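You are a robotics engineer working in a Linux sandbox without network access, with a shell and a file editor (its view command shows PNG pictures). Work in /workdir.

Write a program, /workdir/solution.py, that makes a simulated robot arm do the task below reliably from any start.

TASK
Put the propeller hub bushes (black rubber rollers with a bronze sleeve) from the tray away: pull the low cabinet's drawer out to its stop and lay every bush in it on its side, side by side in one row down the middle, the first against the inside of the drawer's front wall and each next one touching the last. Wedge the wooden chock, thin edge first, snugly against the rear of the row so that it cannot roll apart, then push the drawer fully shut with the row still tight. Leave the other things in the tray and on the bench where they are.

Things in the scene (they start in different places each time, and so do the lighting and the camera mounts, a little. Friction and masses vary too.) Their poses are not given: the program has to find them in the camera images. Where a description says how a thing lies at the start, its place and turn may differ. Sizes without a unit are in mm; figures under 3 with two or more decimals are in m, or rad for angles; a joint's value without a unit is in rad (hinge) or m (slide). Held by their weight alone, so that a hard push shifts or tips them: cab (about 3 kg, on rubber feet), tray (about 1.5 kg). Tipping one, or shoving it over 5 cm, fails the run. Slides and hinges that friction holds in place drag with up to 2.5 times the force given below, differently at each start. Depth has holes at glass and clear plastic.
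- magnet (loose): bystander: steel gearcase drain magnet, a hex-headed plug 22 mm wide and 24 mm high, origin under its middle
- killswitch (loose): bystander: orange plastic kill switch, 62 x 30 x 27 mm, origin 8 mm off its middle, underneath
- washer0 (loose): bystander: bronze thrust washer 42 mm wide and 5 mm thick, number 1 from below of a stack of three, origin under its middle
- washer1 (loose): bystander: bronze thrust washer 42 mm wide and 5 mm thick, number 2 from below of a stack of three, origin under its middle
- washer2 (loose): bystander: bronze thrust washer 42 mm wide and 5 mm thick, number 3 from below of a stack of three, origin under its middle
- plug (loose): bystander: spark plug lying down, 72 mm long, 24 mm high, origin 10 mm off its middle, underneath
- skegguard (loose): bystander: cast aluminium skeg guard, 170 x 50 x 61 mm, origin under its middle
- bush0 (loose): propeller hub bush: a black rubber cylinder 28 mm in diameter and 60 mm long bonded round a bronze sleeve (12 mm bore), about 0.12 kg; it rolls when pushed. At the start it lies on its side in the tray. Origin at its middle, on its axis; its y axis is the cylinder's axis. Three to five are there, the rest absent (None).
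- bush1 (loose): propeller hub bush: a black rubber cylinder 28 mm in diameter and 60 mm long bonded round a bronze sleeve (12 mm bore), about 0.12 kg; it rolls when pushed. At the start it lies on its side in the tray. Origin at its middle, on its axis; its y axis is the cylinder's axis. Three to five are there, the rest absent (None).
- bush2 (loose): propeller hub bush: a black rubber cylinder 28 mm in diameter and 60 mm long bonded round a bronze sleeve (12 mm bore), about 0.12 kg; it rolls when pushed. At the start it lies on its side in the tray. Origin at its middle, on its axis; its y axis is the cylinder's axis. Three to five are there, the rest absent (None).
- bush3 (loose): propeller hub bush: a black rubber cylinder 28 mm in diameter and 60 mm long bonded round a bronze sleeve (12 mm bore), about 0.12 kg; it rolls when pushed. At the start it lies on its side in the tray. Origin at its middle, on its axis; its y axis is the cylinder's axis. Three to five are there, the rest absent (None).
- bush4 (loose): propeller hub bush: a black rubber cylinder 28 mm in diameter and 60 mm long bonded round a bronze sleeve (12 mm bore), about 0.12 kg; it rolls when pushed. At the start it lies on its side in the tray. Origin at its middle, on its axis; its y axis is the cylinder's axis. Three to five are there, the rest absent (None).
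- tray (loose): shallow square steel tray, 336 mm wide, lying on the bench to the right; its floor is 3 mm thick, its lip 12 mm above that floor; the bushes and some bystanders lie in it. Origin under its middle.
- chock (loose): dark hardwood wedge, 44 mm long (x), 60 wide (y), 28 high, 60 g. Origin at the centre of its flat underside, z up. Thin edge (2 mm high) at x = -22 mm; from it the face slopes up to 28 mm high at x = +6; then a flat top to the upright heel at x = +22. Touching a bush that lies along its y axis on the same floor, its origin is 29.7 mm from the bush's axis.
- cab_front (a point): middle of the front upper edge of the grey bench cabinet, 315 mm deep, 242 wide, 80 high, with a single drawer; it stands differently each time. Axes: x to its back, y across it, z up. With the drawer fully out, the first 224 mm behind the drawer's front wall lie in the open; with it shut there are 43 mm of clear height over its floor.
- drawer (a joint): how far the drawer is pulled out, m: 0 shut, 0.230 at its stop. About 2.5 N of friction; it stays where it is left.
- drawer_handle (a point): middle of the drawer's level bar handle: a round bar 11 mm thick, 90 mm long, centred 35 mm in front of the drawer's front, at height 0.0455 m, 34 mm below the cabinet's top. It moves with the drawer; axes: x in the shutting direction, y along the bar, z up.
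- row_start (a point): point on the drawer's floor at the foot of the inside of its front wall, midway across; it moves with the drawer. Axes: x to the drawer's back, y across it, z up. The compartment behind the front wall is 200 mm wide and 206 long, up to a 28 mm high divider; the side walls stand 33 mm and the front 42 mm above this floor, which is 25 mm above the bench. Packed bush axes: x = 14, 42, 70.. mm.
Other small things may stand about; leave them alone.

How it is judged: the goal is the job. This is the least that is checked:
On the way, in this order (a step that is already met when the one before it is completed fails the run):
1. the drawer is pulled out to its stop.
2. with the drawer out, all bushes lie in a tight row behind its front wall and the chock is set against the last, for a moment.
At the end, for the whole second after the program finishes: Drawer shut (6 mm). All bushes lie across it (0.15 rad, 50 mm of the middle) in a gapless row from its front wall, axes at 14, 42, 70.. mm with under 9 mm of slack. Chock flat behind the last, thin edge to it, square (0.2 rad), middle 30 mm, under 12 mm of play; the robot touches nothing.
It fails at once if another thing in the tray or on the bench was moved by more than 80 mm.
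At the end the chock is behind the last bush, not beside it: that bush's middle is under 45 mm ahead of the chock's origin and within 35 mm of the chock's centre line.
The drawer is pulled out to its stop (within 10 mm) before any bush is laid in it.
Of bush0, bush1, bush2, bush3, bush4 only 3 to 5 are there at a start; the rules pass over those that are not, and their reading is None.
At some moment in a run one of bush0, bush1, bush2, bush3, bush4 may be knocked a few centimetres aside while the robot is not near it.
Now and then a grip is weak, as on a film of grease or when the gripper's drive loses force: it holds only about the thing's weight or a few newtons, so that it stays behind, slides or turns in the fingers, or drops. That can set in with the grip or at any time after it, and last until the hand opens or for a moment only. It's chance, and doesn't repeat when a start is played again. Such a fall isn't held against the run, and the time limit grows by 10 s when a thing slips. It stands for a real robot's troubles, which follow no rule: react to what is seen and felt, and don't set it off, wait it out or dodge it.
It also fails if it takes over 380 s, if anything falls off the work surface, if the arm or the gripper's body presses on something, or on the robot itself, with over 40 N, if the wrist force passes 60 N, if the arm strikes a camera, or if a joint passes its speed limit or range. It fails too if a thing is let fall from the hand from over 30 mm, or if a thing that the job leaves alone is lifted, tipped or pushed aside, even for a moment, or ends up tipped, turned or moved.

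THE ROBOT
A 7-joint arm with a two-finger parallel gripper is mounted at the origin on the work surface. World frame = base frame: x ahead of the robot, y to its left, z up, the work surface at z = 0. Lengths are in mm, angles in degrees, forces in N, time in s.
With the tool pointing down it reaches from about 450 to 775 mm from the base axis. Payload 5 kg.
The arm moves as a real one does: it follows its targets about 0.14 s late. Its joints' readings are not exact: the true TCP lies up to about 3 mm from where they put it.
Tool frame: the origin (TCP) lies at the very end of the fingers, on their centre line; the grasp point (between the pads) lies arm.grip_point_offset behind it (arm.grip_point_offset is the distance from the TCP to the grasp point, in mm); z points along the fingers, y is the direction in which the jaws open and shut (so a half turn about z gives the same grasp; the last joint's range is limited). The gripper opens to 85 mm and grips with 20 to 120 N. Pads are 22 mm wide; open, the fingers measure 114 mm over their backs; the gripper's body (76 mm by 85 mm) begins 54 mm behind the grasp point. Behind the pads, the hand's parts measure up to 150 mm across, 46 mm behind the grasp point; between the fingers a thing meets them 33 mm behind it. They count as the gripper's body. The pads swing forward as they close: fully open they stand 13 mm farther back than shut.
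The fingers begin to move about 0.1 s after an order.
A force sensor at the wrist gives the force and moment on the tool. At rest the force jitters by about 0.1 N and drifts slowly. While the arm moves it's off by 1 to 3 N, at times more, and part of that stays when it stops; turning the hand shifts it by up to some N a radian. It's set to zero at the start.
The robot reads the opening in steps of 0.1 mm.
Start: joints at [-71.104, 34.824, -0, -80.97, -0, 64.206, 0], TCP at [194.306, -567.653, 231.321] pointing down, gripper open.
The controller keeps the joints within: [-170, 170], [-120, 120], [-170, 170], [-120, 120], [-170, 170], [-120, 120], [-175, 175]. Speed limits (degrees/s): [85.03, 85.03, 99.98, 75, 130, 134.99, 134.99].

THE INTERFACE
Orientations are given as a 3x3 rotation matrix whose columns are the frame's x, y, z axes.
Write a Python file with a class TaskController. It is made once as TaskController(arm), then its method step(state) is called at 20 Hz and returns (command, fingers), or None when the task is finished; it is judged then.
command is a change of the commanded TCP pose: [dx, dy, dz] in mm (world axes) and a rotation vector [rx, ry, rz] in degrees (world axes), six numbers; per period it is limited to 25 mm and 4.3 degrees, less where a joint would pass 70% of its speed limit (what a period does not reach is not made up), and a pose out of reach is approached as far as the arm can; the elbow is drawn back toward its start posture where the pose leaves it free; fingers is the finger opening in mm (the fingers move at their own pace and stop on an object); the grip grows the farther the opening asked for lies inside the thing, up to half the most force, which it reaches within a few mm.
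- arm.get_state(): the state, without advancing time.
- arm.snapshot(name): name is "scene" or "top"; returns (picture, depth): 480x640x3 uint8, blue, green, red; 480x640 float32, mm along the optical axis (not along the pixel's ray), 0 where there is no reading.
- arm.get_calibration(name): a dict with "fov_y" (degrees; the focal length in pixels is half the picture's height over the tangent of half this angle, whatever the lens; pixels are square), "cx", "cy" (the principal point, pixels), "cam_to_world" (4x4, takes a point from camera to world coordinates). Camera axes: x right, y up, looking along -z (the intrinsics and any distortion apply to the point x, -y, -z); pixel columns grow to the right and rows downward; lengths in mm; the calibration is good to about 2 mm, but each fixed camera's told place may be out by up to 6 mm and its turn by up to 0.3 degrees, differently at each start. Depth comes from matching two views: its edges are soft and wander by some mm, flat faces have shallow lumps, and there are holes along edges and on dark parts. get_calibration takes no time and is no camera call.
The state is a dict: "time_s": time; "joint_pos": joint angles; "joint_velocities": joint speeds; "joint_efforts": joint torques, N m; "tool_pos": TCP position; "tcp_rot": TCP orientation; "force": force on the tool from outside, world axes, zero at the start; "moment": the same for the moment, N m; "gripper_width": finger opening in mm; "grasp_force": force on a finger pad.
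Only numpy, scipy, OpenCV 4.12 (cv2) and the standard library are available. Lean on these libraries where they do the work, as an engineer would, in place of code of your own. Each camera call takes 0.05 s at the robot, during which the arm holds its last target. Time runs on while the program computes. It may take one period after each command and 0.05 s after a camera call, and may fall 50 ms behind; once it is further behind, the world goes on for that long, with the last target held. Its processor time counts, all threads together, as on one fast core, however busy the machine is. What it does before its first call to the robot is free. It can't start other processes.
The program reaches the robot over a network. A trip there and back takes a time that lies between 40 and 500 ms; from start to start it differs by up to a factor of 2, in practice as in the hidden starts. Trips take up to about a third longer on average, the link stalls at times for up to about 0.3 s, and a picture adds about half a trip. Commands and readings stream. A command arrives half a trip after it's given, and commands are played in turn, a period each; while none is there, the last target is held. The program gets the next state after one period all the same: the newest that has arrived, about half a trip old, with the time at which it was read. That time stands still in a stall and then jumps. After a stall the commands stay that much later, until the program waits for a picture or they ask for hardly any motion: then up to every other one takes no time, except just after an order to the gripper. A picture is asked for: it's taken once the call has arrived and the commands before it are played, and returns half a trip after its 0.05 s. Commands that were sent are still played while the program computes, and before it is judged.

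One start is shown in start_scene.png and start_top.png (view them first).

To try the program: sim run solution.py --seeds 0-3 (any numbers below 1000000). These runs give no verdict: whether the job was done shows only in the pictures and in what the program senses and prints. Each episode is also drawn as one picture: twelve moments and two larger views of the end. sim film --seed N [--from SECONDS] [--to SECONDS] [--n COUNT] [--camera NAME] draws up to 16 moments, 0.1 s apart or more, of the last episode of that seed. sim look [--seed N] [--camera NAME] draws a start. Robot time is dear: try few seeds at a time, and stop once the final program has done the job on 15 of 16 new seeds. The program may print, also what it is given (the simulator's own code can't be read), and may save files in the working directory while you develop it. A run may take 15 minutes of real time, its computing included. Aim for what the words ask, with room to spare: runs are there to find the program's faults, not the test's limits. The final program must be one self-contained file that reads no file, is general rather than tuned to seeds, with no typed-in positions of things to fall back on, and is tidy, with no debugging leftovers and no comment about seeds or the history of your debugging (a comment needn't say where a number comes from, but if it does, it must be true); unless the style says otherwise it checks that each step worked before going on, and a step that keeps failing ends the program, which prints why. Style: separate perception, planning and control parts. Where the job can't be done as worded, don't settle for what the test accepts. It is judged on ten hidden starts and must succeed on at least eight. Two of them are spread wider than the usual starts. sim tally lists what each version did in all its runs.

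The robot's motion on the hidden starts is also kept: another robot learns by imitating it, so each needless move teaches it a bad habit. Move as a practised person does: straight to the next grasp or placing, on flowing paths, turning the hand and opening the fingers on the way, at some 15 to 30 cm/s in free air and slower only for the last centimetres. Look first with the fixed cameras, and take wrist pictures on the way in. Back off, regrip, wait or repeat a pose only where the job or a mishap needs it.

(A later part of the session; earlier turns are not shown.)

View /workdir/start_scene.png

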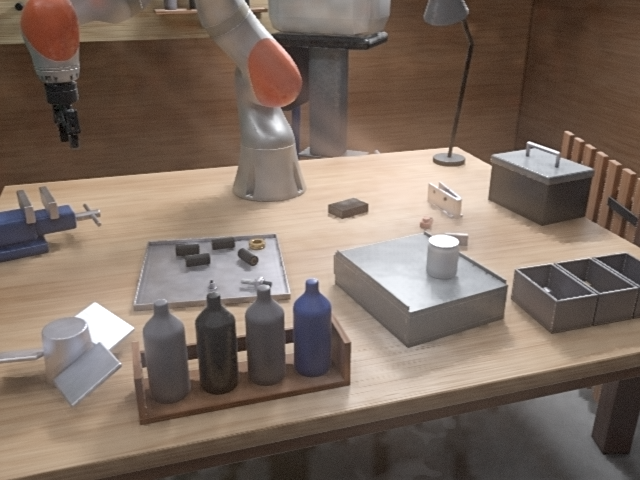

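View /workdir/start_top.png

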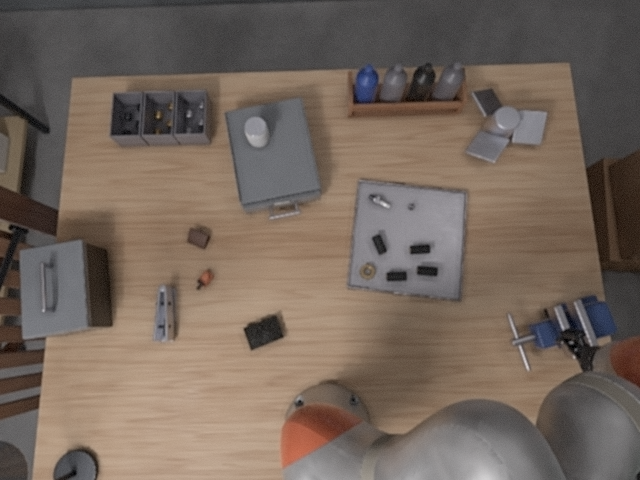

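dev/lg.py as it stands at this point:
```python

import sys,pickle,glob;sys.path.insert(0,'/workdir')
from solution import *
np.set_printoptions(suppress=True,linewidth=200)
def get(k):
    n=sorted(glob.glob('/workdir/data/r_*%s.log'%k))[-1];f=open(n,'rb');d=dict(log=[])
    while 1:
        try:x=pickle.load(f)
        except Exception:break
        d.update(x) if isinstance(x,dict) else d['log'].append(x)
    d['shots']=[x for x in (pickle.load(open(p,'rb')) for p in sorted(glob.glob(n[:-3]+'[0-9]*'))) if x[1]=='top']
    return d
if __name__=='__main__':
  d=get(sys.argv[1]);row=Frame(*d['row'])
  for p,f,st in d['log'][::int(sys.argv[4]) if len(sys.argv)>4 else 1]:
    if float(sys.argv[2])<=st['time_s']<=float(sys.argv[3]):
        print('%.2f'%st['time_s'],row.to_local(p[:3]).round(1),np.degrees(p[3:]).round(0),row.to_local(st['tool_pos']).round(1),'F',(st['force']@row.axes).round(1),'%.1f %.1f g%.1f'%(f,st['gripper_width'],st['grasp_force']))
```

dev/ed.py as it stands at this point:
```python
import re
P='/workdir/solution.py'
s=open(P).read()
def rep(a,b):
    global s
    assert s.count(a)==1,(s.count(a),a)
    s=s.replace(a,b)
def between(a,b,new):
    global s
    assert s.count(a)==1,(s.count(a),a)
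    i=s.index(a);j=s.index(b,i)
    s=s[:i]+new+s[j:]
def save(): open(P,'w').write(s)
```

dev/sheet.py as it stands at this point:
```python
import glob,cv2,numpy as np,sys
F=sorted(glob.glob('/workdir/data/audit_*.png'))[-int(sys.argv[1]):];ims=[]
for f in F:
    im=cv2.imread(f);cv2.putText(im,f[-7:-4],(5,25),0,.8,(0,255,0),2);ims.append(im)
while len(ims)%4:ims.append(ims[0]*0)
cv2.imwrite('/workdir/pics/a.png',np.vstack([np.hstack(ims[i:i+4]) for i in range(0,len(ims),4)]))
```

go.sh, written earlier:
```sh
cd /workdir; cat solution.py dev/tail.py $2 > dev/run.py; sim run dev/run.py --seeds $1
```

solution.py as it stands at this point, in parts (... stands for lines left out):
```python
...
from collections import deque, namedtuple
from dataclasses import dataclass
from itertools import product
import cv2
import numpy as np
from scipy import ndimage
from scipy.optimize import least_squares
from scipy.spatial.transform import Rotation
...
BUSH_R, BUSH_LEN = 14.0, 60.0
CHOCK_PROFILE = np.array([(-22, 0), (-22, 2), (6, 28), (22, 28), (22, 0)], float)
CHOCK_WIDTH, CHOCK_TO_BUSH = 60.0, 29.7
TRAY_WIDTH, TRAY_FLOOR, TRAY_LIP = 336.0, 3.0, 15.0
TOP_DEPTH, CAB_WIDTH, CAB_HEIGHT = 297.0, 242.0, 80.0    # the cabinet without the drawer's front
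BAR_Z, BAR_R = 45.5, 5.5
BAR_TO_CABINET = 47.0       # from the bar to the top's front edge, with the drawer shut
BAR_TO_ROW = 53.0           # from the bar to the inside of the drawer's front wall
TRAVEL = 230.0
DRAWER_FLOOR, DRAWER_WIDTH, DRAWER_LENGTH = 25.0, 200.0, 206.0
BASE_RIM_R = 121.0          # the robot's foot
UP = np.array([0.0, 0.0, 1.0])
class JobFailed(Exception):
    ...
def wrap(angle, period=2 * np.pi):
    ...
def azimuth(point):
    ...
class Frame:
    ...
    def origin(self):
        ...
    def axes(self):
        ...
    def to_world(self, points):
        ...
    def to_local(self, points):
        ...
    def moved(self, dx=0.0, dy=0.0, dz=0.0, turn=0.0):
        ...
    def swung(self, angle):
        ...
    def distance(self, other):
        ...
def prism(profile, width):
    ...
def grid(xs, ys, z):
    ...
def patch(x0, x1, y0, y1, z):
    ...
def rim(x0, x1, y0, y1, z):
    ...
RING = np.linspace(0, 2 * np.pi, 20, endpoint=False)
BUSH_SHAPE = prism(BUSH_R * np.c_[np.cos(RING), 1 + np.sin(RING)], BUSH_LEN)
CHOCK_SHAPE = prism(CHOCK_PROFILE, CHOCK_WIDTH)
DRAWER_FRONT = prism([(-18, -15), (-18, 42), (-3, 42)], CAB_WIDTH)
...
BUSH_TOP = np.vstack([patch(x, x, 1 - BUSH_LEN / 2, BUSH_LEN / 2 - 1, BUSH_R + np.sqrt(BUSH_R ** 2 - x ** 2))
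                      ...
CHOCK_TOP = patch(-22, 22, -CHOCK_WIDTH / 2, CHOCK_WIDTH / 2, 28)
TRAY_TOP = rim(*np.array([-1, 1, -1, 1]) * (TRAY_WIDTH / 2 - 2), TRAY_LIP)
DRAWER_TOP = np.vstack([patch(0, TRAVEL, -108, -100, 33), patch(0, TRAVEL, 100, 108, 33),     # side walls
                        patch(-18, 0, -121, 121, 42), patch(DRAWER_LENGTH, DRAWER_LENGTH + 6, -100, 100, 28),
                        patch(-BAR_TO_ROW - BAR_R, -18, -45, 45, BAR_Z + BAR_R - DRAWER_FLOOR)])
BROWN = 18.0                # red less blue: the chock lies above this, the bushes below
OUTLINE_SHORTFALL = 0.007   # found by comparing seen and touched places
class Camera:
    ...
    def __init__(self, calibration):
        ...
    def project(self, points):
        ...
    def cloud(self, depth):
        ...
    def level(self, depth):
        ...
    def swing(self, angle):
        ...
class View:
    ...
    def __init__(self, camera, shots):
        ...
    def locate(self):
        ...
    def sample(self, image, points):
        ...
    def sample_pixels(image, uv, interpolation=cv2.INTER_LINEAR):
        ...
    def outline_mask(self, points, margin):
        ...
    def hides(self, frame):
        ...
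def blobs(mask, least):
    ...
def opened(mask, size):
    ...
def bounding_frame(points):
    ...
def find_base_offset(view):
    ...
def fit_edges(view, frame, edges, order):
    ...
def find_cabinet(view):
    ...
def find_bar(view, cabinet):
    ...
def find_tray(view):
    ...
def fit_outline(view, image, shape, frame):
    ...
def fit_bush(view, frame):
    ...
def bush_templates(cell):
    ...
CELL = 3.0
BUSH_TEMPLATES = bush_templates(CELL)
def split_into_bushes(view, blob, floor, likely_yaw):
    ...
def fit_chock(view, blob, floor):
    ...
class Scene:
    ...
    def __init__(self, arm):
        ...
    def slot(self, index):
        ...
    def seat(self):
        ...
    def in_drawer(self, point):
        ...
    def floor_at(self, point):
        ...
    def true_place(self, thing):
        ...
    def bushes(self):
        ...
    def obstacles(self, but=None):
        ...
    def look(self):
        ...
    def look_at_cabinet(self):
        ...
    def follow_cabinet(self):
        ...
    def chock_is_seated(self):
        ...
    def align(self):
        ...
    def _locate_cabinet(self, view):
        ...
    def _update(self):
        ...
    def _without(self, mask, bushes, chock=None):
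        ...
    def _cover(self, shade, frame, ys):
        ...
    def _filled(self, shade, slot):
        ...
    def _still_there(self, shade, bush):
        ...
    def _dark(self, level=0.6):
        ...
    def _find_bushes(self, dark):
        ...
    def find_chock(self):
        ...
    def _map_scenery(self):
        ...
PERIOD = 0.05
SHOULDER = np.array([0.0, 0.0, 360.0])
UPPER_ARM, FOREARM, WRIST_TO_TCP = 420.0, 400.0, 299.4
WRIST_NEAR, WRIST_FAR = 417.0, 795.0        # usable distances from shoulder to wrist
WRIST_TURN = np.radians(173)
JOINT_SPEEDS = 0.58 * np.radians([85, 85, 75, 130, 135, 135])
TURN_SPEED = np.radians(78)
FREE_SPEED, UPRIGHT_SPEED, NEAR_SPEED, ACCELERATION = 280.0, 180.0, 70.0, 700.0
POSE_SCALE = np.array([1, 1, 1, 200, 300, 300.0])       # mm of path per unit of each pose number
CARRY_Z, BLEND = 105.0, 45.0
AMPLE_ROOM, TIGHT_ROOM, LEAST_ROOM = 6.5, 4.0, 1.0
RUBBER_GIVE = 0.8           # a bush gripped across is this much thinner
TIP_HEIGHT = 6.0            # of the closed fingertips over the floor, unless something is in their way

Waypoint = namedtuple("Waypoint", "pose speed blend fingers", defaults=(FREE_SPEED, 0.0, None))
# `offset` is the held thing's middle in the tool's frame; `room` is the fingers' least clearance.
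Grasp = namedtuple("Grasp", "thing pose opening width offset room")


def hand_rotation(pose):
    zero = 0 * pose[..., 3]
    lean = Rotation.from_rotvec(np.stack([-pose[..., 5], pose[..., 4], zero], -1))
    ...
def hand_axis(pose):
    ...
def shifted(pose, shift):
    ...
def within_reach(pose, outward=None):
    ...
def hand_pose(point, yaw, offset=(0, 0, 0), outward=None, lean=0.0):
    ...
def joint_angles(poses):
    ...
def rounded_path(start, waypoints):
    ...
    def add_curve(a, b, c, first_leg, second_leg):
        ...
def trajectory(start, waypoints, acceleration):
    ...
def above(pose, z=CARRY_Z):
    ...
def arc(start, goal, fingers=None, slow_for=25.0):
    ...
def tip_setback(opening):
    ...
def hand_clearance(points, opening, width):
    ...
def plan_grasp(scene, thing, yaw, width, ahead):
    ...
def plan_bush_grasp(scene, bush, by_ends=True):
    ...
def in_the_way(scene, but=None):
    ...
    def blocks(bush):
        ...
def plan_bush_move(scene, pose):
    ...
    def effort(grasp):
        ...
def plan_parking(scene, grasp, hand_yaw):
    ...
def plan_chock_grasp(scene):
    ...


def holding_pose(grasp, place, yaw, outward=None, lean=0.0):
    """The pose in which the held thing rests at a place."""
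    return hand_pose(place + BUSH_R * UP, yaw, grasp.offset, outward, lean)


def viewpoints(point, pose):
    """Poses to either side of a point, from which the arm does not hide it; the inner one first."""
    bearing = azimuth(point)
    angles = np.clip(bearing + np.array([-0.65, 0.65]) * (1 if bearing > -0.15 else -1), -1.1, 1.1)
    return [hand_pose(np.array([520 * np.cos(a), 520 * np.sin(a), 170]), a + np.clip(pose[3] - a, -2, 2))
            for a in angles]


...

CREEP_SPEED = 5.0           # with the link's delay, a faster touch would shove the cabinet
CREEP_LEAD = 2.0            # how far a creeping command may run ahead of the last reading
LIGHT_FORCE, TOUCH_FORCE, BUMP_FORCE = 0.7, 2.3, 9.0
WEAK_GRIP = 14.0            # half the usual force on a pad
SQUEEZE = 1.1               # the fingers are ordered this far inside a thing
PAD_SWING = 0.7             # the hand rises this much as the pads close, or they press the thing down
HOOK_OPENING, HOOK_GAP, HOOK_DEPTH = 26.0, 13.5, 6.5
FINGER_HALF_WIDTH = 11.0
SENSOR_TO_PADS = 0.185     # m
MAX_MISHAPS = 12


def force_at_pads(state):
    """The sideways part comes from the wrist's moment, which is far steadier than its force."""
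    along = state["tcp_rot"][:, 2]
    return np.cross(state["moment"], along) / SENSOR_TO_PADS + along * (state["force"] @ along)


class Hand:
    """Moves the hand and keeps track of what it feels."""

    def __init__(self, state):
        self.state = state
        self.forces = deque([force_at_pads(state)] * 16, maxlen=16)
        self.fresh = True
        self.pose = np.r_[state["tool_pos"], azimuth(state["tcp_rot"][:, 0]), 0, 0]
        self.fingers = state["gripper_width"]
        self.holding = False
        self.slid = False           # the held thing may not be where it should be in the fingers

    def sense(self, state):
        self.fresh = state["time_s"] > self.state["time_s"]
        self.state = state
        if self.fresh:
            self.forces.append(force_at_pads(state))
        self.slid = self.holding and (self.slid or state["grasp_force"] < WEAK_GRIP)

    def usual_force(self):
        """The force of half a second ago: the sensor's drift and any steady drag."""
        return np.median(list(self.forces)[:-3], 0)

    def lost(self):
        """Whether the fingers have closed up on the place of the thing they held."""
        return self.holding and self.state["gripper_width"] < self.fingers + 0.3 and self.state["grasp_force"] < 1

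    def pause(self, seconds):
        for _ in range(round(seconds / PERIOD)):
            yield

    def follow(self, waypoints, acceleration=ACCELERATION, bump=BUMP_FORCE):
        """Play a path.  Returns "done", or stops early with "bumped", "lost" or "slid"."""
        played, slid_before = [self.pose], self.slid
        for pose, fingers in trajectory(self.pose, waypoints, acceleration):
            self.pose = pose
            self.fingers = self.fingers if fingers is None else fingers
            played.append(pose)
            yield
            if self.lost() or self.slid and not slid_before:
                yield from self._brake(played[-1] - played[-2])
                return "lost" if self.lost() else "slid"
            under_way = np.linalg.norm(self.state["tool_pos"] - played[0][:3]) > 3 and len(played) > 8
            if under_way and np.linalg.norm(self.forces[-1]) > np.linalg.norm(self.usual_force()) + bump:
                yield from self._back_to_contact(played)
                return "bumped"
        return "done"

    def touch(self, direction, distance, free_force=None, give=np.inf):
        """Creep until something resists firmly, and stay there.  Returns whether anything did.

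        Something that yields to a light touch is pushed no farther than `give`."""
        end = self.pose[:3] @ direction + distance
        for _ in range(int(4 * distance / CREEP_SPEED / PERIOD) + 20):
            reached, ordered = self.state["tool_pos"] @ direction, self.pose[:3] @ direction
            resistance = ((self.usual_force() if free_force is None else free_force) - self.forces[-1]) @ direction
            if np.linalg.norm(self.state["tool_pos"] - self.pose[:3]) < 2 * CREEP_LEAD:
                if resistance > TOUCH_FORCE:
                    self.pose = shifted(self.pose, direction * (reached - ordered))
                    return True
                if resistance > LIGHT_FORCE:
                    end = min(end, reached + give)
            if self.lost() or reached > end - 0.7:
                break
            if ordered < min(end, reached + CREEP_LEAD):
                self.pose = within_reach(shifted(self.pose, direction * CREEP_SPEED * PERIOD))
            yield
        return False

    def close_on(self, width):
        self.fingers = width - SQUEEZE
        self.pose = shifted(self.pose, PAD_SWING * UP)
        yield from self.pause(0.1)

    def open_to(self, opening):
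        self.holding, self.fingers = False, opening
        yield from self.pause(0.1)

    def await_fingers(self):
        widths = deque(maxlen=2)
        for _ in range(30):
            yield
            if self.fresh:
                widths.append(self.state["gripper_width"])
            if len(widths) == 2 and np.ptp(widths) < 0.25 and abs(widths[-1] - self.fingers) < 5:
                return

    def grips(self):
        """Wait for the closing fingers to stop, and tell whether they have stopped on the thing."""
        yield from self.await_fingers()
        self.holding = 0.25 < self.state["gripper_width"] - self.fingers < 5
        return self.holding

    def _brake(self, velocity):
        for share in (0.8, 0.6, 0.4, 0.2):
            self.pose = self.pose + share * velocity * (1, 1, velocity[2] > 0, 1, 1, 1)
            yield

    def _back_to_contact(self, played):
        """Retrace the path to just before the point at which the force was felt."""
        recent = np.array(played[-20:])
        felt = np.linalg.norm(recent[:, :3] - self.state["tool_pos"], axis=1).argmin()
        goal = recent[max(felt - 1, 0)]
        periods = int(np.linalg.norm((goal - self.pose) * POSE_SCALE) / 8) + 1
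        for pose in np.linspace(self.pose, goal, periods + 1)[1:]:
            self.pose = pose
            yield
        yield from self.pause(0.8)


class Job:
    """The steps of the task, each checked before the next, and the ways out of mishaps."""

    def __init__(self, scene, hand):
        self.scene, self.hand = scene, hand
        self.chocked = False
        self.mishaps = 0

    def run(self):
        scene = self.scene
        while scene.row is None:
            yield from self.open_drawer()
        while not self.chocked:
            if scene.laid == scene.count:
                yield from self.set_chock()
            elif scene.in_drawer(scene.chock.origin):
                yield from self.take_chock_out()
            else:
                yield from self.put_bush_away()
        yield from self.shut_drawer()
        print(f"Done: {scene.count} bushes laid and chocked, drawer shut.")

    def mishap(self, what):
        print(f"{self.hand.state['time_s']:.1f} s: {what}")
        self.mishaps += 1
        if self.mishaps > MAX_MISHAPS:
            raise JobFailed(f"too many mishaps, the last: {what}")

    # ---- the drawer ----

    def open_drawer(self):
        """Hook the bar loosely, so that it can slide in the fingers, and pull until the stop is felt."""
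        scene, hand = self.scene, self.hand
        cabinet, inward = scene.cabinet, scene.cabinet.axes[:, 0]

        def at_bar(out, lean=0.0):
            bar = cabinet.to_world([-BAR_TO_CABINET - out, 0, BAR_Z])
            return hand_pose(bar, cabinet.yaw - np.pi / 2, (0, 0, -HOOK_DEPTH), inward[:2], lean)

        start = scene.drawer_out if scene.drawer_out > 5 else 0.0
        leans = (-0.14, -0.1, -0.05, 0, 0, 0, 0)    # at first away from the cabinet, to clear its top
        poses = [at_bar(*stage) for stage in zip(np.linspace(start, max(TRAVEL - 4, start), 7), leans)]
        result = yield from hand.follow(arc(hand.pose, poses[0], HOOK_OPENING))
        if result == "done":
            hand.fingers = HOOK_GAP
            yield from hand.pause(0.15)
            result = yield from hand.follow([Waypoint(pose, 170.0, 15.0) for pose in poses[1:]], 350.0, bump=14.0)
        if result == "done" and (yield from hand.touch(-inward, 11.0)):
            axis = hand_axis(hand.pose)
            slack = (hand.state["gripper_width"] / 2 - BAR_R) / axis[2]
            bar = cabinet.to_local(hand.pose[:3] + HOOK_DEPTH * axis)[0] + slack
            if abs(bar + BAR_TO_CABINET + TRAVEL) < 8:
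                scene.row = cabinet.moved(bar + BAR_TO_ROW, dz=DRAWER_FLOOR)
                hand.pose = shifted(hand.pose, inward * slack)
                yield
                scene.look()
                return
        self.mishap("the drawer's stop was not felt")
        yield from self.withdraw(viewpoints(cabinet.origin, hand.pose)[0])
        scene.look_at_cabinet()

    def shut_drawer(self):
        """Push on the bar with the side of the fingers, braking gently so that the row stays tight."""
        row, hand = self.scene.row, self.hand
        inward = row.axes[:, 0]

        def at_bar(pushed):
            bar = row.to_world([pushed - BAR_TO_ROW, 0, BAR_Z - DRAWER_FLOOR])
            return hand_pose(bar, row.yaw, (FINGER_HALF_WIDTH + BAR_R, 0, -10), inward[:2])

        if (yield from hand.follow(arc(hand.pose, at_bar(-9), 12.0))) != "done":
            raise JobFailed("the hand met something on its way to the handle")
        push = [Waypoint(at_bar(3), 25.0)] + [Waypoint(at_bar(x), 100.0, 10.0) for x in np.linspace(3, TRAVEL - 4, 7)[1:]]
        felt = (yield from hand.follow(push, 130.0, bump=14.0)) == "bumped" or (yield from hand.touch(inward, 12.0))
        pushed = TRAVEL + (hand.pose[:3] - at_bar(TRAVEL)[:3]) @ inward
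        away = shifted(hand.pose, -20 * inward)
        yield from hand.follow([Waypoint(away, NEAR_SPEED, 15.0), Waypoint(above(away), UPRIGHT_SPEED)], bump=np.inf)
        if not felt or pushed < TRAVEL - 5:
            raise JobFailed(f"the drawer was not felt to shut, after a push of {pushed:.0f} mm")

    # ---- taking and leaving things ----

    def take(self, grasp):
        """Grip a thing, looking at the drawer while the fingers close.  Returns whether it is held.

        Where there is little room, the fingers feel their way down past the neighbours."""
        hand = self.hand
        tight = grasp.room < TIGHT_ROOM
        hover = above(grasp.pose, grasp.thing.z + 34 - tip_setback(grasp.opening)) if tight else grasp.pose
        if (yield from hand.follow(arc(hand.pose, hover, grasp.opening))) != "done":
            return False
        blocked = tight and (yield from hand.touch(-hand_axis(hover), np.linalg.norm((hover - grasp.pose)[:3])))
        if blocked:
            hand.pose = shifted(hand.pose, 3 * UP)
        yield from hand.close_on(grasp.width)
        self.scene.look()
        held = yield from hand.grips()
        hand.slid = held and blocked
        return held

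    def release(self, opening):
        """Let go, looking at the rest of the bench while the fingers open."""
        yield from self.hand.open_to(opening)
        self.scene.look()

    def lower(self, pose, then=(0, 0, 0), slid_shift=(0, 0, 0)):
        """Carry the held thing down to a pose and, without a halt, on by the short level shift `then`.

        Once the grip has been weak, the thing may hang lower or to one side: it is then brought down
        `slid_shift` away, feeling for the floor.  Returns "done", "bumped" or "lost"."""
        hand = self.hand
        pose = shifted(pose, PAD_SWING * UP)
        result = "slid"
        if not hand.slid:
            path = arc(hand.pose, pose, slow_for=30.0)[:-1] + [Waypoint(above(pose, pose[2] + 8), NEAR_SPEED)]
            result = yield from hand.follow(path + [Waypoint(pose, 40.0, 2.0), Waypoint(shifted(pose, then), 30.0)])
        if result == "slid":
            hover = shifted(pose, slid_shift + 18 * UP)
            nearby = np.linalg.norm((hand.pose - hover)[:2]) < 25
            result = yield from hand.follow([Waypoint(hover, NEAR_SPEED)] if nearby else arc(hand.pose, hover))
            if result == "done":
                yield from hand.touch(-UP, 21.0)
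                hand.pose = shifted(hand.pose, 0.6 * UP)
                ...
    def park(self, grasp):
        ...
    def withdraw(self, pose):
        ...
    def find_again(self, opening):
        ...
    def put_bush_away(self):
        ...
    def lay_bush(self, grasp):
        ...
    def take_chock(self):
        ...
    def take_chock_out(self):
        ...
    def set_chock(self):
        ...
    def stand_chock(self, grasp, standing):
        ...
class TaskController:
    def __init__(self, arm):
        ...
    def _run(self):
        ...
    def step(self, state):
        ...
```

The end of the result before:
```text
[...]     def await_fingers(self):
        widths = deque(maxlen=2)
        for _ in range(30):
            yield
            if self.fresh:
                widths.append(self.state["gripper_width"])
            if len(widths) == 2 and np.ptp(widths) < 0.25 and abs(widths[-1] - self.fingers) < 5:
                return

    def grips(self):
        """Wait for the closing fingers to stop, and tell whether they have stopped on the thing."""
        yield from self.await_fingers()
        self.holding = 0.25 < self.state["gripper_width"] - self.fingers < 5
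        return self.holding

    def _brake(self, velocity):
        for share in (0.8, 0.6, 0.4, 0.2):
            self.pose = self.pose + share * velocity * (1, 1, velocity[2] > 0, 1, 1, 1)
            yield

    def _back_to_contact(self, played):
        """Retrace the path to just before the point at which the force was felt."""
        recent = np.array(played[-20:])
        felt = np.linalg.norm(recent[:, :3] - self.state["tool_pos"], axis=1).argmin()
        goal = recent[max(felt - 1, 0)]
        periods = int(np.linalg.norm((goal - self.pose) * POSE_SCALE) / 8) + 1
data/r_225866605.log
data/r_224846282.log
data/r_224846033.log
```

```bash
cd /workdir/dev; python3 lg.py 866605 3.5 7.5 2 | cut -c1-150
```

```text
3.58 [ 84.2 -87.3 100.1] [-77.  -7.  -1.] [  35.1 -143.7  113. ] F [-0.8  1.2  0.4] 26.0 26.1 g0.0
3.67 [102.2 -66.8  95.4] [-77.  -7.  -2.] [  48.2 -128.6  109.6] F [-0.8 -0.4  0.4] 26.0 26.1 g0.0
3.77 [120.2 -46.4  90.7] [-77.  -7.  -2.] [  63.4 -111.6  105.7] F [ 0.2 -0.7  0.8] 26.0 26.1 g0.0
3.88 [138.1 -26.1  85.5] [-77.  -7.  -2.] [ 80.6 -92.4 101.3] F [-0.5  0.3 -0.1] 26.0 26.1 g0.0
3.98 [152.1 -11.2  75.4] [-78.  -8.  -2.] [ 98.3 -72.3  96.6] F [-0.4 -1.5  1.2] 26.0 26.1 g0.0
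4.08 [160.7  -3.4  61.8] [-78.  -8.  -2.] [116.3 -51.9  91.9] F [-0.5 -0.5 -0.1] 26.0 26.1 g0.0
4.17 [165.4  -0.3  47.1] [-78.  -8.  -2.] [133.7 -32.2  86.2] F [1.6 0.9 0.3] 26.0 26.1 g0.0
4.28 [167.   -0.   37.9] [-78.  -8.  -2.] [148.  -16.7  77.1] F [2. 1. 1.] 26.0 26.1 g0.0
4.38 [167.9  -0.   31.1] [-78.  -8.  -2.] [157.8  -6.9  64.5] F [1.  0.5 0.2] 26.0 26.1 g0.0
4.47 [168.9  -0.   24.3] [-78.  -8.  -2.] [163.3  -2.2  51.2] F [ 0.7  1.2 -0.3] 26.0 26.1 g0.0
4.58 [169.8  -0.   17.4] [-78.  -8.  -2.] [166.   -0.6  41. ] F [ 0.2  0.5 -0.1] 26.0 26.1 g0.0
4.67 [170.3  -0.   14.1] [-78.  -8.  -2.] [167.5  -0.1  33.2] F [0.3 0.1 0.1] 26.0 26.1 g0.0
4.78 [170.3  -0.   14.1] [-78.  -8.  -2.] [168.6  -0.   26. ] F [-0.4 -0.1 -0.4] 13.5 26.1 g0.0
4.88 [169.9  -0.   14.1] [-78.  -8.  -2.] [169.5  -0.   19.5] F [ 0.5  0.7 -1.1] 13.5 26.1 g0.0
4.97 [166.7   0.   14.1] [-78.  -8.  -2.] [170.    0.   15.7] F [-0.1  0.1 -0.7] 13.5 25.5 g0.0
5.08 [160.4  -0.   14.1] [-78.  -7.  -2.] [169.4   0.   14.3] F [-12.5  -0.7   8.5] 13.5 13.9 g5.3
5.17 [150.8   0.   14. ] [-78.  -7.  -1.] [168.9   0.   14. ] F [-3.5 -0.3  2.2] 13.5 13.5 g1.7
5.28 [138.1   0.   14. ] [-78.  -6.  -1.] [166.7   0.   14.1] F [ 0.9 -0.2 -0.3] 13.5 13.5 g0.0
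5.37 [122.4   0.   14. ] [-78.  -5.  -1.] [162.2   0.   14.2] F [ 7.6 -0.1 -3.9] 13.5 13.5 g2.9
5.47 [105.8   0.   14. ] [-78.  -4.  -1.] [152.8  -0.1  14.2] F [ 7.1 -0.  -3.7] 13.5 13.5 g3.0
5.58 [89.2 -0.  14. ] [-78.  -2.  -1.] [140.9  -0.   14.2] F [ 7.5 -0.7 -1.9] 13.5 13.5 g3.2
5.67 [72.6  0.  14. ] [-78.  -1.  -0.] [126.4  -0.   14.2] F [ 6.7 -0.  -0. ] 13.5 13.5 g3.2
5.77 [56.1 -0.  14. ] [-78.   0.   0.] [111.8  -0.1  14.2] F [6.5 0.  1.4] 13.5 13.5 g3.3
5.88 [39.8  0.  14. ] [-78.   3.   1.] [94.  -0.  14.2] F [6.1 1.8 2.8] 13.5 13.5 g3.3
5.97 [23.1  0.  14. ] [-78.   6.   1.] [77.5 -0.  14.2] F [7.  1.4 5. ] 13.5 13.5 g3.3
6.08 [ 6.6  0.  14.1] [-78.   9.   2.] [61.   0.  14.2] F [5.8 0.3 5.9] 13.5 13.5 g3.2
6.17 [-9.7  0.  14.2] [-78.  12.   3.] [44.5 -0.  14.1] F [ 5.4 -0.7  5.4] 13.5 13.5 g3.1
6.28 [-23.8  -0.   14.2] [-78.  15.   3.] [28. -0. 14.] F [6.4 1.4 4.6] 13.5 13.5 g3.0
6.38 [-35.4   0.   14.3] [-78.  17.   4.] [11.4 -0.  14. ] F [6.2 0.9 3.4] 13.5 13.5 g2.9
6.47 [-44.7   0.   14.4] [-78.  19.   4.] [-4.7 -0.  14. ] F [ 6.  -0.3  3.8] 13.5 13.5 g2.7
6.58 [-51.7   0.   14.4] [-78.  20.   4.] [-19.1   0.   14. ] F [5.8 0.6 3.7] 13.5 13.5 g2.6
6.67 [-56.4   0.   14.5] [-78.  21.   5.] [-31.3   0.   14.1] F [6.2 1.4 2.8] 13.5 13.5 g2.5
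6.78 [-58.7  -0.   14.5] [-78.  21.   5.] [-41.2   0.   14.2] F [6.7 1.  2.5] 13.5 13.5 g2.4
6.88 [-59.   -0.   14.5] [-78.  21.   5.] [-48.7  -0.   14.3] F [5.2 0.4 1.6] 13.5 13.5 g2.4
6.97 [-59.   -0.   14.5] [-78.  21.   5.] [-54.   -0.   14.4] F [5.8 0.9 5.1] 13.5 13.5 g6.9
7.08 [-55.4  -0.   14.5] [-78.  21.   5.] [-56.8  -0.   14.5] F [5.6 0.5 9.5] 13.5 13.5 g15.7
7.44 [-54.1  -0.   17.7] [-78.  21.   5.] [-56.3   0.   14.6] F [-5.7  0.8 12.3] 13.5 13.5 g23.0
```

```bash
cd /workdir/dev; cp ../solution.py sol_v10.py; cat > e20.py <<'EOF'
from ed import *
rep('''def viewpoints(point, pose):''','''def hook_pose(cabinet, out):
    """The fingers either side of the bar, with the drawer this far out."""
    lean = np.interp(out, (0, 40, 115), (-0.14, -0.1, 0))      # at first away from the cabinet, to clear its top
    bar = cabinet.to_world([-BAR_TO_CABINET - out, 0, BAR_Z])
    return hand_pose(bar, cabinet.yaw - np.pi / 2, (0, 0, -HOOK_DEPTH), cabinet.axes[:2, 0], lean)


def hook_range(cabinet):
    """How far out the drawer can be pulled by its bar.

    Close to the base the hand has to lean so far that a finger would wedge behind the bar."""
    out = TRAVEL
    while np.linalg.norm(hook_pose(cabinet, out)[4:]) > HOOK_LEAN:
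        out -= 5
    return out


def pushing_pose(row, point, side):
    """The side of the fingertips at a point given in the row's frame, facing inward (1) or outward (-1)."""
    return hand_pose(row.to_world(point), row.yaw, (side * FINGER_HALF_WIDTH, 0, 0), row.axes[:2, 0])


def viewpoints(point, pose):''')
rep('''HOOK_OPENING, HOOK_GAP, HOOK_DEPTH = 26.0, 13.5, 6.5
FINGER_HALF_WIDTH = 11.0
SENSOR_TO_PADS = 0.185     # m''','''SENSOR_TO_PADS = 0.185      # m''')
rep('''
Waypoint = namedtuple(''','''FINGER_HALF_WIDTH = 11.0
HOOK_OPENING, HOOK_GAP, HOOK_DEPTH, HOOK_LEAN = 26.0, 13.5, 6.5, 0.33

Waypoint = namedtuple(''')
between('''    def open_drawer(self):''','''    # ---- taking and leaving things ----''','''    def open_drawer(self):
        """Pull the drawer out until its stop is felt, and take the place of the row from there."""
        scene, hand = self.scene, self.hand
        cabinet = scene.cabinet
        row = cabinet.moved(BAR_TO_ROW - BAR_TO_CABINET - TRAVEL, dz=DRAWER_FLOOR)
        out, limit = scene.drawer_out if scene.drawer_out > 5 else 0.0, hook_range(cabinet)
        if limit == TRAVEL:
            pulled = yield from self.pull_bar(out, TRAVEL - 4)
            wall = (yield from self.feel_stop_by_bar()) if pulled else None
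        else:
            pulled = out > limit - 10 or (yield from self.pull_bar(out, limit))
            wall = (yield from self.feel_stop_by_wall(row, max(out, limit))) if pulled else None
        if wall is not None and abs(row.to_local(wall)[0]) < 8:
            scene.row = row.moved(row.to_local(wall)[0])
            yield
            scene.look()
        else:
            self.mishap("the drawer's stop was not felt")
            yield from self.withdraw(viewpoints(cabinet.origin, hand.pose)[0])
            scene.look_at_cabinet()

    def pull_bar(self, start, end):
        """Hook the bar loosely, so that it can slide in the fingers, and pull.  Returns whether that went well."""
        hand = self.hand
        poses = [hook_pose(self.scene.cabinet, out) for out in np.linspace(start, max(end, start), 7)]
        if (yield from hand.follow(arc(hand.pose, poses[0], HOOK_OPENING))) != "done":
            return False
        hand.fingers = HOOK_GAP
        yield from hand.pause(0.15)
        path = [Waypoint(pose, 170.0, 15.0) for pose in poses[1:]]
        return (yield from hand.follow(path, 350.0, bump=14.0)) == "done"

    def feel_stop_by_bar(self):
        """Returns a point on the inside of the front wall, or None if no stop was felt."""
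        hand, inward = self.hand, self.scene.cabinet.axes[:, 0]
        if not (yield from hand.touch(-inward, 11.0)):
            return None
        axis = hand_axis(hand.pose)
        slack = (hand.state["gripper_width"] / 2 - BAR_R) / axis[2]
        hand.pose = shifted(hand.pose, inward * slack)
        return hand.pose[:3] + HOOK_DEPTH * axis + BAR_TO_ROW * inward

    def feel_stop_by_wall(self, row, out):
        """Pull the rest of the way by the inside of the front wall.  Returns as `feel_stop_by_bar`."""
        hand, inward = self.hand, row.axes[:, 0]
        behind, near, last = (pushing_pose(row, (x, 0, 30), -1) for x in (TRAVEL - out + 16, TRAVEL - out - 4, 7))
        hand.fingers = HOOK_GAP + 2
        result = yield from hand.follow(arc(hand.pose, behind))
        if result == "done":
            path = [Waypoint(near, 30.0)] if TRAVEL - out > 11 else []
            result = yield from hand.follow(path + [Waypoint(last, 30.0)], bump=14.0)
        yield from hand.pause(0.5)
        if result != "done" or not (yield from hand.touch(-inward, 15.0)):
            return None
        wall = hand.pose[:3] + hand_rotation(hand.pose).apply((-FINGER_HALF_WIDTH, 0, 0))
        hand.pose = shifted(hand.pose, 2 * inward)
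        return wall

    def shut_drawer(self):
        """Push on the bar with the side of the fingers, braking gently so that the row stays tight."""
        scene, hand = self.scene, self.hand
        row, start = scene.row, 0.0

        def at_bar(pushed):
            bar = row.to_world([pushed - BAR_TO_ROW, 0, BAR_Z - DRAWER_FLOOR])
            return hand_pose(bar, row.yaw, (FINGER_HALF_WIDTH + BAR_R, 0, -10), row.axes[:2, 0])

        for _ in range(3):
            inward = row.axes[:, 0]
            if (yield from hand.follow(arc(hand.pose, at_bar(start - 9), 12.0))) == "done":
                first, *rest = map(at_bar, np.linspace(min(start + 3, TRAVEL - 4), TRAVEL - 4, 7))
                path = [Waypoint(first, 25.0)] + [Waypoint(pose, 100.0, 10.0) for pose in rest]
                bumped = (yield from hand.follow(path, 130.0, bump=14.0)) == "bumped"
                felt = bumped or (yield from hand.touch(inward, 12.0))
                shut = felt and (at_bar(TRAVEL) - hand.pose)[:3] @ inward < 5
                away = shifted(hand.pose, -20 * inward)
                path = [Waypoint(away, NEAR_SPEED, 15.0), Waypoint(above(away), UPRIGHT_SPEED)]
                yield from hand.follow(path, bump=np.inf)
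                if shut:
                    return
            self.mishap("the drawer was not felt to shut")
            before = scene.cabinet
            yield from self.withdraw(viewpoints(before.origin, hand.pose)[0])
            scene.look_at_cabinet()
            row, start = scene.cabinet.moved(*before.to_local(row.origin)), min(TRAVEL - scene.drawer_out, TRAVEL) - 3
        raise JobFailed("the drawer does not shut")

''')
between('''def pushing_pose(''','''def viewpoints(''','''def wall_pose(row, x):
    """The side of the fingertips just below the front wall's top, `x` behind the row's start."""
    return hand_pose(row.to_world([x, 0, 30]), row.yaw, (-FINGER_HALF_WIDTH, 0, 0), row.axes[:2, 0])


''')
between('''        behind, near, last = (''','''        yield from hand.pause(0.5)
        if result''','''        hand.fingers = HOOK_GAP + 2
        result = yield from hand.follow(arc(hand.pose, wall_pose(row, TRAVEL - out + 14)))
        if result == "done":
            result = yield from hand.follow([Waypoint(wall_pose(row, 4), 30.0)], bump=14.0)
''')
rep('''        yield from hand.pause(0.5)
        if result != "done" or not (yield from hand.touch(-inward, 15.0)):''','''        if result != "done" or not (yield from hand.touch(-inward, 12.0)):''')
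rep('''    out = TRAVEL
    while np.linalg.norm(hook_pose(cabinet, out)[4:]) > HOOK_LEAN:
        out -= 5
    return out
''','''    if np.linalg.norm(hook_pose(cabinet, TRAVEL)[4:]) < HOOK_LEAN:
        return TRAVEL
    outs = np.arange(115, TRAVEL - 24, 5)
    return max((out for out in outs if np.linalg.norm(hook_pose(cabinet, out)[4:]) < HOOK_LEAN), default=outs[0])
''')
save()
EOF
python3 e20.py
cat > stress2.py <<'EOF'

WRIST_NEAR=447.
_pc=plan_chock_grasp
def plan_chock_grasp(sc):
    g=_pc(sc);g.pose[3]+=np.radians(7);return g
EOF
bash go.sh 3 "dev/stress2.py dev/audit.py"
```

```text
seed 3: ran (93.25 s, 0.17 s of it while the program computed)
  peaks (forces smoothed over 0.04 s; joint_speed as a share of its limit): {'wrist_N': 28.66, 'joint_speed': 0.57}
  printed:
    210532; bar -2.2; 10s out 5.3; n 4 cab 602 82 dx -1.3; 18s out 3.9;(e3.0) align -0.04 deg; 26s out 4.2;(e1.1) 34s out 4.4;(e0.6) look10 laid 2 loose 0 -> 1 [] [([69.0, 74.0], 0)]
    39.2 s: the row has been disturbed
    
     grasp [435. 121.  31.] room 6.5 43.2 [-0.  0. -8.] False
    43.7 s: a bush has to be set aside first
     52s out 2.8;(e2.2) 60s out 3.8;(e1.2) 69s down 1.0; 70s out 1.2; 77s in 2.4; bar -1.8; T=79 cabmove [-0.1  0.2] -0.0; AUDIT laid 4 chock (array([7.8, 0.8]), np.float64(-3.6))
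    Done: 4 bushes laid and chocked, drawer shut.
     peaks [13, 10, 3, 8, 7, 7, 25, 3, 18]
seed 3 drawn, picture: /workdir/pics/film_33_3.png
1 run
```

```bash
cd /workdir/dev; python3 sheet.py 1; python3 lg.py 210532 6 12.5 3 | cut -c1-150; python3 lg.py 210532 68 72 2 | cut -c1-150
```

View /workdir/pics/a.png

```text
6.13 [-9.6  0.  14.2] [-78.  14.   3.] [34.9  0.  14. ] F [ 6.3 -0.7  4.5] 13.5 13.5 g3.0
6.28 [-21.3  -0.   14.3] [-78.  16.   3.] [12.2  0.  14. ] F [5.8 1.3 3.7] 13.5 13.5 g2.7
6.42 [-27.5   0.   14.3] [-78.  17.   4.] [-4.8  0.  14.1] F [6.2 0.3 2.1] 13.5 13.5 g2.5
6.58 [-28.5  -0.   15.1] [-78.  17.   4.] [-18.2   0.   14.2] F [5.7 1.  2.9] 15.5 13.5 g2.4
6.73 [-24.6  -0.   27.4] [-78.  17.   4.] [-25.3   0.   14.3] F [5.9 0.8 2.1] 15.5 13.5 g2.4
6.88 [-16.6  -0.   51.5] [-77.  17.   4.] [-27.6   0.   15.8] F [ 2.  -0.1 -5.9] 15.5 15.5 g2.0
7.03 [-6.1 -0.  74.3] [-73.  17.   4.] [-24.6   0.   26.6] F [-0.3 -0.7 -1.8] 15.5 15.5 g0.0
7.18 [ 3.1 -0.  80. ] [-62.  15.   3.] [-17.4  -0.   47.9] F [-0.4 -0.2 -0.8] 15.5 15.5 g0.0
7.32 [11.1 -0.  80. ] [-51.  13.   3.] [-8.6  0.1 67.4] F [-0.3 -0.3  1.2] 15.5 15.5 g0.0
7.48 [19.2 -0.  80. ] [-39.  12.   3.] [ 1.6  0.  78.2] F [1.2 0.3 0.8] 15.5 15.5 g0.0
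7.63 [27.2 -0.  80. ] [-28.  10.   2.] [ 7.4 -0.  79.7] F [ 0.1  0.7 -0.4] 15.5 15.5 g0.0
7.78 [35.2 -0.  80. ] [-16.   8.   2.] [14.8 -0.  79.9] F [-1.4 -0.8  0.2] 15.5 15.5 g0.0
7.93 [43.2 -0.  80. ] [-5.  7.  2.] [22.7 -0.  79.9] F [-1.2  0.9  0.7] 15.5 15.5 g0.0
8.07 [50.7 -0.  77.8] [6. 5. 1.] [30.3 -0.  79.9] F [ 0.1 -0.3  0.4] 15.5 15.5 g0.0
8.23 [53.6 -0.  62.6] [12.  4.  1.] [38.7 -0.1 79.9] F [-1.2  0.9  0.4] 15.5 15.5 g0.0
8.38 [52.8  0.  49.8] [12.  4.  1.] [46.6 -0.1 79.1] F [-1.3 -0.4  2.4] 15.5 15.5 g0.0
8.53 [52.   0.  39.4] [12.  4.  1.] [52.  -0.2 70.4] F [-0.4 -0.4  0.5] 15.5 15.5 g0.0
8.68 [51.3  0.  30. ] [12.  4.  1.] [52.9 -0.1 56.5] F [-0.5 -0.1  0.2] 15.5 15.5 g0.0
8.83 [49.6 -0.  29.1] [12.  5.  1.] [52.5 -0.  45.3] F [-1.3  0.7  0.1] 15.5 15.5 g0.0
8.98 [45.2  0.  28.9] [12.  5.  1.] [51.7  0.  35.1] F [ 0.2 -0.7 -0.9] 15.5 15.5 g0.0
9.13 [40.9  0.  28.8] [12.  6.  1.] [50.6  0.  30.1] F [-0.5  0.1 -0.9] 15.5 15.5 g0.0
9.28 [36.5  0.  28.6] [12.  7.  2.] [47.4  0.  29.1] F [-0.9  0.1  0.1] 15.5 15.5 g0.0
9.43 [32.2  0.  28.4] [12.  8.  2.] [43.2 -0.  28.9] F [-1.2  0.2  0. ] 15.5 15.5 g0.0
9.58 [27.8  0.  28.3] [12.  9.  2.] [39.6  0.  28.8] F [ 5.1 -0.1 -0.7] 15.5 15.5 g3.0
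9.73 [23.5  0.  28.1] [12. 10.  2.] [35.2  0.  28.6] F [ 5.3 -0.1 -0.8] 15.5 15.5 g3.0
9.88 [19.1  0.  28. ] [12. 10.  2.] [31.1  0.  28.4] F [ 5.2  0.3 -1.3] 15.5 15.5 g3.0
10.03 [16.1  0.  27.9] [12. 11.  2.] [26.5  0.  28.3] F [ 5.1  1.3 -1.4] 15.5 15.5 g3.0
10.18 [16.1  0.  27.9] [12. 11.  2.] [22.2  0.  28.1] F [ 5.2  0.8 -1.3] 15.5 15.5 g3.0
10.33 [16.1  0.  27.9] [12. 11.  2.] [18.3  0.  28. ] F [ 4.6  0.6 -1.1] 15.5 15.5 g2.9
10.48 [15.3 -0.  27.9] [12. 11.  2.] [16.9  0.1 27.9] F [ 4.7  1.  -1.3] 15.5 15.5 g2.9
10.63 [14.6 -0.  27.9] [12. 11.  2.] [16.7  0.1 27.9] F [ 5.   1.7 -1.2] 15.5 15.5 g2.9
10.78 [14.1 -0.  27.9] [12. 11.  2.] [16.1  0.  27.9] F [ 5.   1.2 -1.5] 15.5 15.5 g2.9
10.93 [13.3 -0.  27.9] [12. 11.  2.] [15.3  0.1 27.9] F [ 5.1  0.9 -1.1] 15.5 15.5 g2.9
11.08 [12.6 -0.  27.9] [12. 11.  2.] [14.7  0.1 27.9] F [ 5.3  1.1 -1.6] 15.5 15.5 g2.9
11.23 [12.1 -0.  27.9] [12. 11.  2.] [14.1  0.  27.9] F [ 5.   0.9 -1.1] 15.5 15.5 g2.9
11.38 [11.3 -0.  27.9] [12. 11.  2.] [13.3  0.  27.9] F [ 5.   1.1 -1.1] 15.5 15.5 g2.9
11.53 [10.6 -0.  27.9] [12. 11.  2.] [12.8  0.1 27.9] F [ 5.   1.2 -1.3] 15.5 15.5 g2.9
11.68 [10.1 -0.  27.9] [12. 11.  2.] [12.1  0.  27.9] F [ 5.1  1.1 -1.4] 15.5 15.5 g2.9
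11.83 [ 9.3 -0.  27.9] [12. 11.  2.] [11.4  0.1 27.9] F [ 5.   1.1 -1.5] 15.5 15.5 g2.9
11.98 [ 8.8 -0.  27.9] [12. 11.  2.] [10.9  0.  27.9] F [ 6.9  1.2 -1.5] 15.5 15.5 g3.7
12.41 [13.4 -0.  31.2] [12. 11.  2.] [12.1  0.  27.9] F [-0.4 -0.  -0. ] 15.5 15.5 g0.0
68.00 [148.7  -0.   33.5] [12.  0.  0.] [150.4  23.7  78.2] F [-2.8  1.   2.7] 58.9 59.9 g56.9
68.10 [148.7  -0.   26.5] [12.  0.  0.] [149.7  11.3  70.2] F [-2.5 -1.2  0.9] 58.9 59.9 g56.8
68.20 [148.7  -0.   19.6] [12.  0.  0.] [149.2   4.2  56.7] F [-0.9  0.4 -1.3] 58.9 59.9 g56.8
68.30 [148.7  -0.   12.9] [12.  0.  0.] [148.8   1.2  43.5] F [-1.2  0.6 -1.9] 58.9 59.9 g56.8
68.40 [148.7  -0.    8.8] [12.  0.  0.] [148.7   0.3  33.9] F [-0.4 -0.1 -0.1] 58.9 59.9 g56.8
68.50 [148.7  -0.    4.9] [12.  0.  0.] [148.7   0.1  26.2] F [-0.7 -0.2 -0.7] 58.9 59.9 g56.8
68.60 [148.7  -0.    4. ] [12.  0.  0.] [148.7  -0.   19.1] F [-1.1  0.3 -0.6] 58.9 59.9 g56.8
68.69 [148.7  -0.    4. ] [12.  0.  0.] [148.6  -0.   13.7] F [-1.3 -0.2 -1.3] 58.9 59.9 g56.8
68.80 [148.7  -0.    4. ] [12.  0.  0.] [148.7  -0.    8.7] F [-0.5  0.3 -0.5] 58.9 59.9 g56.8
68.89 [148.7  -0.    3.8] [12.  0.  0.] [148.6  -0.    5.7] F [-1.2  0.3 -1.3] 58.9 59.9 g56.8
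69.00 [148.7  -0.    3.3] [12.  0.  0.] [148.6   0.    4.4] F [-0.7  0.2 -0.5] 58.9 59.9 g56.8
69.10 [148.7  -0.    2.8] [12.  0.  0.] [148.6   0.    4.1] F [-0.5 -0.1 -0.4] 58.9 59.9 g56.8
69.20 [148.7  -0.    2.3] [12.  0.  0.] [148.7   0.    4. ] F [-0.7  0.  -0.4] 58.9 59.9 g56.8
69.30 [148.7  -0.    1.8] [12.  0.  0.] [148.7   0.    3.6] F [-0.8  0.2 -0.3] 58.9 59.9 g56.8
69.40 [148.7  -0.    1.3] [12.  0.  0.] [148.7   0.    3.2] F [-0.7  0.1  0.5] 58.9 59.9 g57.0
69.50 [147.2  -0.    3.4] [12.  0.  0.] [148.7  -0.    2.8] F [-3.  -0.  11.5] 58.9 59.9 g58.1
69.60 [144.5  -0.    3.4] [12.  0.  0.] [148.8  -0.    2.6] F [-6.1  0.1 23.9] 58.9 59.9 g59.3
69.70 [141.8  -0.    3.4] [12.  0.  0.] [148.8  -0.    2.2] F [-6.4  0.  23.3] 58.9 59.9 g59.4
69.80 [140.2   0.    3.4] [12.  0.  0.] [148.7  -0.    2.9] F [1.  0.1 4.3] 58.9 59.9 g57.5
69.90 [140.2   0.    3.4] [12.  0.  0.] [146.6   0.    3.2] F [-0.9  0.8 -0.6] 58.9 59.9 g56.9
70.00 [140.2   0.    3.4] [12.  0.  0.] [144.1   0.    3.3] F [-0.4  0.7 -0.7] 58.9 59.9 g56.9
70.10 [140.   -0.    3.4] [12.  0.  0.] [141.8   0.    3.3] F [-0.8  0.2 -0.7] 58.9 59.9 g56.9
70.20 [139.5  -0.    3.4] [12.  0.  0.] [140.7   0.    3.4] F [-0.7  0.3 -0.5] 58.9 59.9 g56.9
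70.30 [139.   -0.    3.4] [12.  0.  0.] [140.3   0.    3.4] F [-0.5  0.1 -0.5] 58.9 59.9 g56.9
70.39 [138.5  -0.    3.4] [12.  0.  0.] [140.2   0.    3.4] F [-0.2  0.3 -0.7] 58.9 59.9 g56.9
70.50 [138.   -0.    3.4] [12.  0.  0.] [139.9   0.    3.4] F [ 0.1 -0.  -1. ] 58.9 59.9 g56.8
70.60 [137.5  -0.    3.4] [12.  0.  0.] [139.5  -0.    3.4] F [ 0.6 -0.2 -1.1] 58.9 59.9 g56.8
70.70 [139.   -0.    3.4] [12.  0.  0.] [139.   -0.    3.4] F [ 1.1 -0.  -1.4] 74.0 59.9 g56.7
70.80 [139.   -0.    3.4] [12.  0.  0.] [138.6  -0.    3.4] F [ 2.  -0.4 -1.5] 74.0 59.9 g56.6
70.90 [139.   -0.    3.4] [12.  0.  0.] [138.2  -0.    3.4] F [ 2.4 -0.3 -2. ] 74.0 59.9 g56.6
71.00 [139.   -0.    4.2] [12.  0.  0.] [138.   -0.    3.4] F [ 0.9 -0.2 -2. ] 74.0 59.9 g56.8
71.10 [139.   -0.   11.2] [12.  0.  0.] [138.6   0.    3.4] F [-0.5  0.1  0. ] 74.0 71.5 g0.0
71.20 [139.  -0.  25.] [12.  0.  0.] [138.9   0.    3.4] F [-0.7  0.3  0. ] 74.0 74.0 g0.0
71.30 [138.7  -0.   42.9] [12.  0.  0.] [139.    0.    3.6] F [-0.9  0.1 -0.8] 74.0 74.0 g0.0
71.40 [135.   -0.   60.3] [12.  1.  0.] [138.9   0.    6.3] F [-0.3 -0.4 -1.6] 74.0 74.0 g0.0
71.50 [124.1  -0.   74.5] [12.  2.  0.] [138.9   0.   14.5] F [-0.8  0.6 -1.5] 12.0 74.0 g0.0
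71.60 [104.4  -0.   80. ] [12.  5.  1.] [138.9   0.1  28.3] F [-0.6  0.6 -1. ] 12.0 74.0 g0.0
71.70 [78.7 -0.  80. ] [12.  9.  2.] [137.7   0.1  44.9] F [ 0.6  0.6 -0.2] 12.0 74.0 g0.0
71.80 [50.8 -0.  80. ] [12. 13.  3.] [132.3   0.1  61. ] F [-0.   1.3  0.6] 12.0 74.0 g0.0
71.89 [23. -0. 80.] [12. 17.  4.] [121.1   0.1  72. ] F [1.1 1.3 0.8] 12.0 63.6 g0.0
72.00 [-4.5 -0.  80. ] [12. 21.  5.] [100.    0.1  77.7] F [-0.4 -0.2 -1.3] 12.0 47.4 g0.0
```

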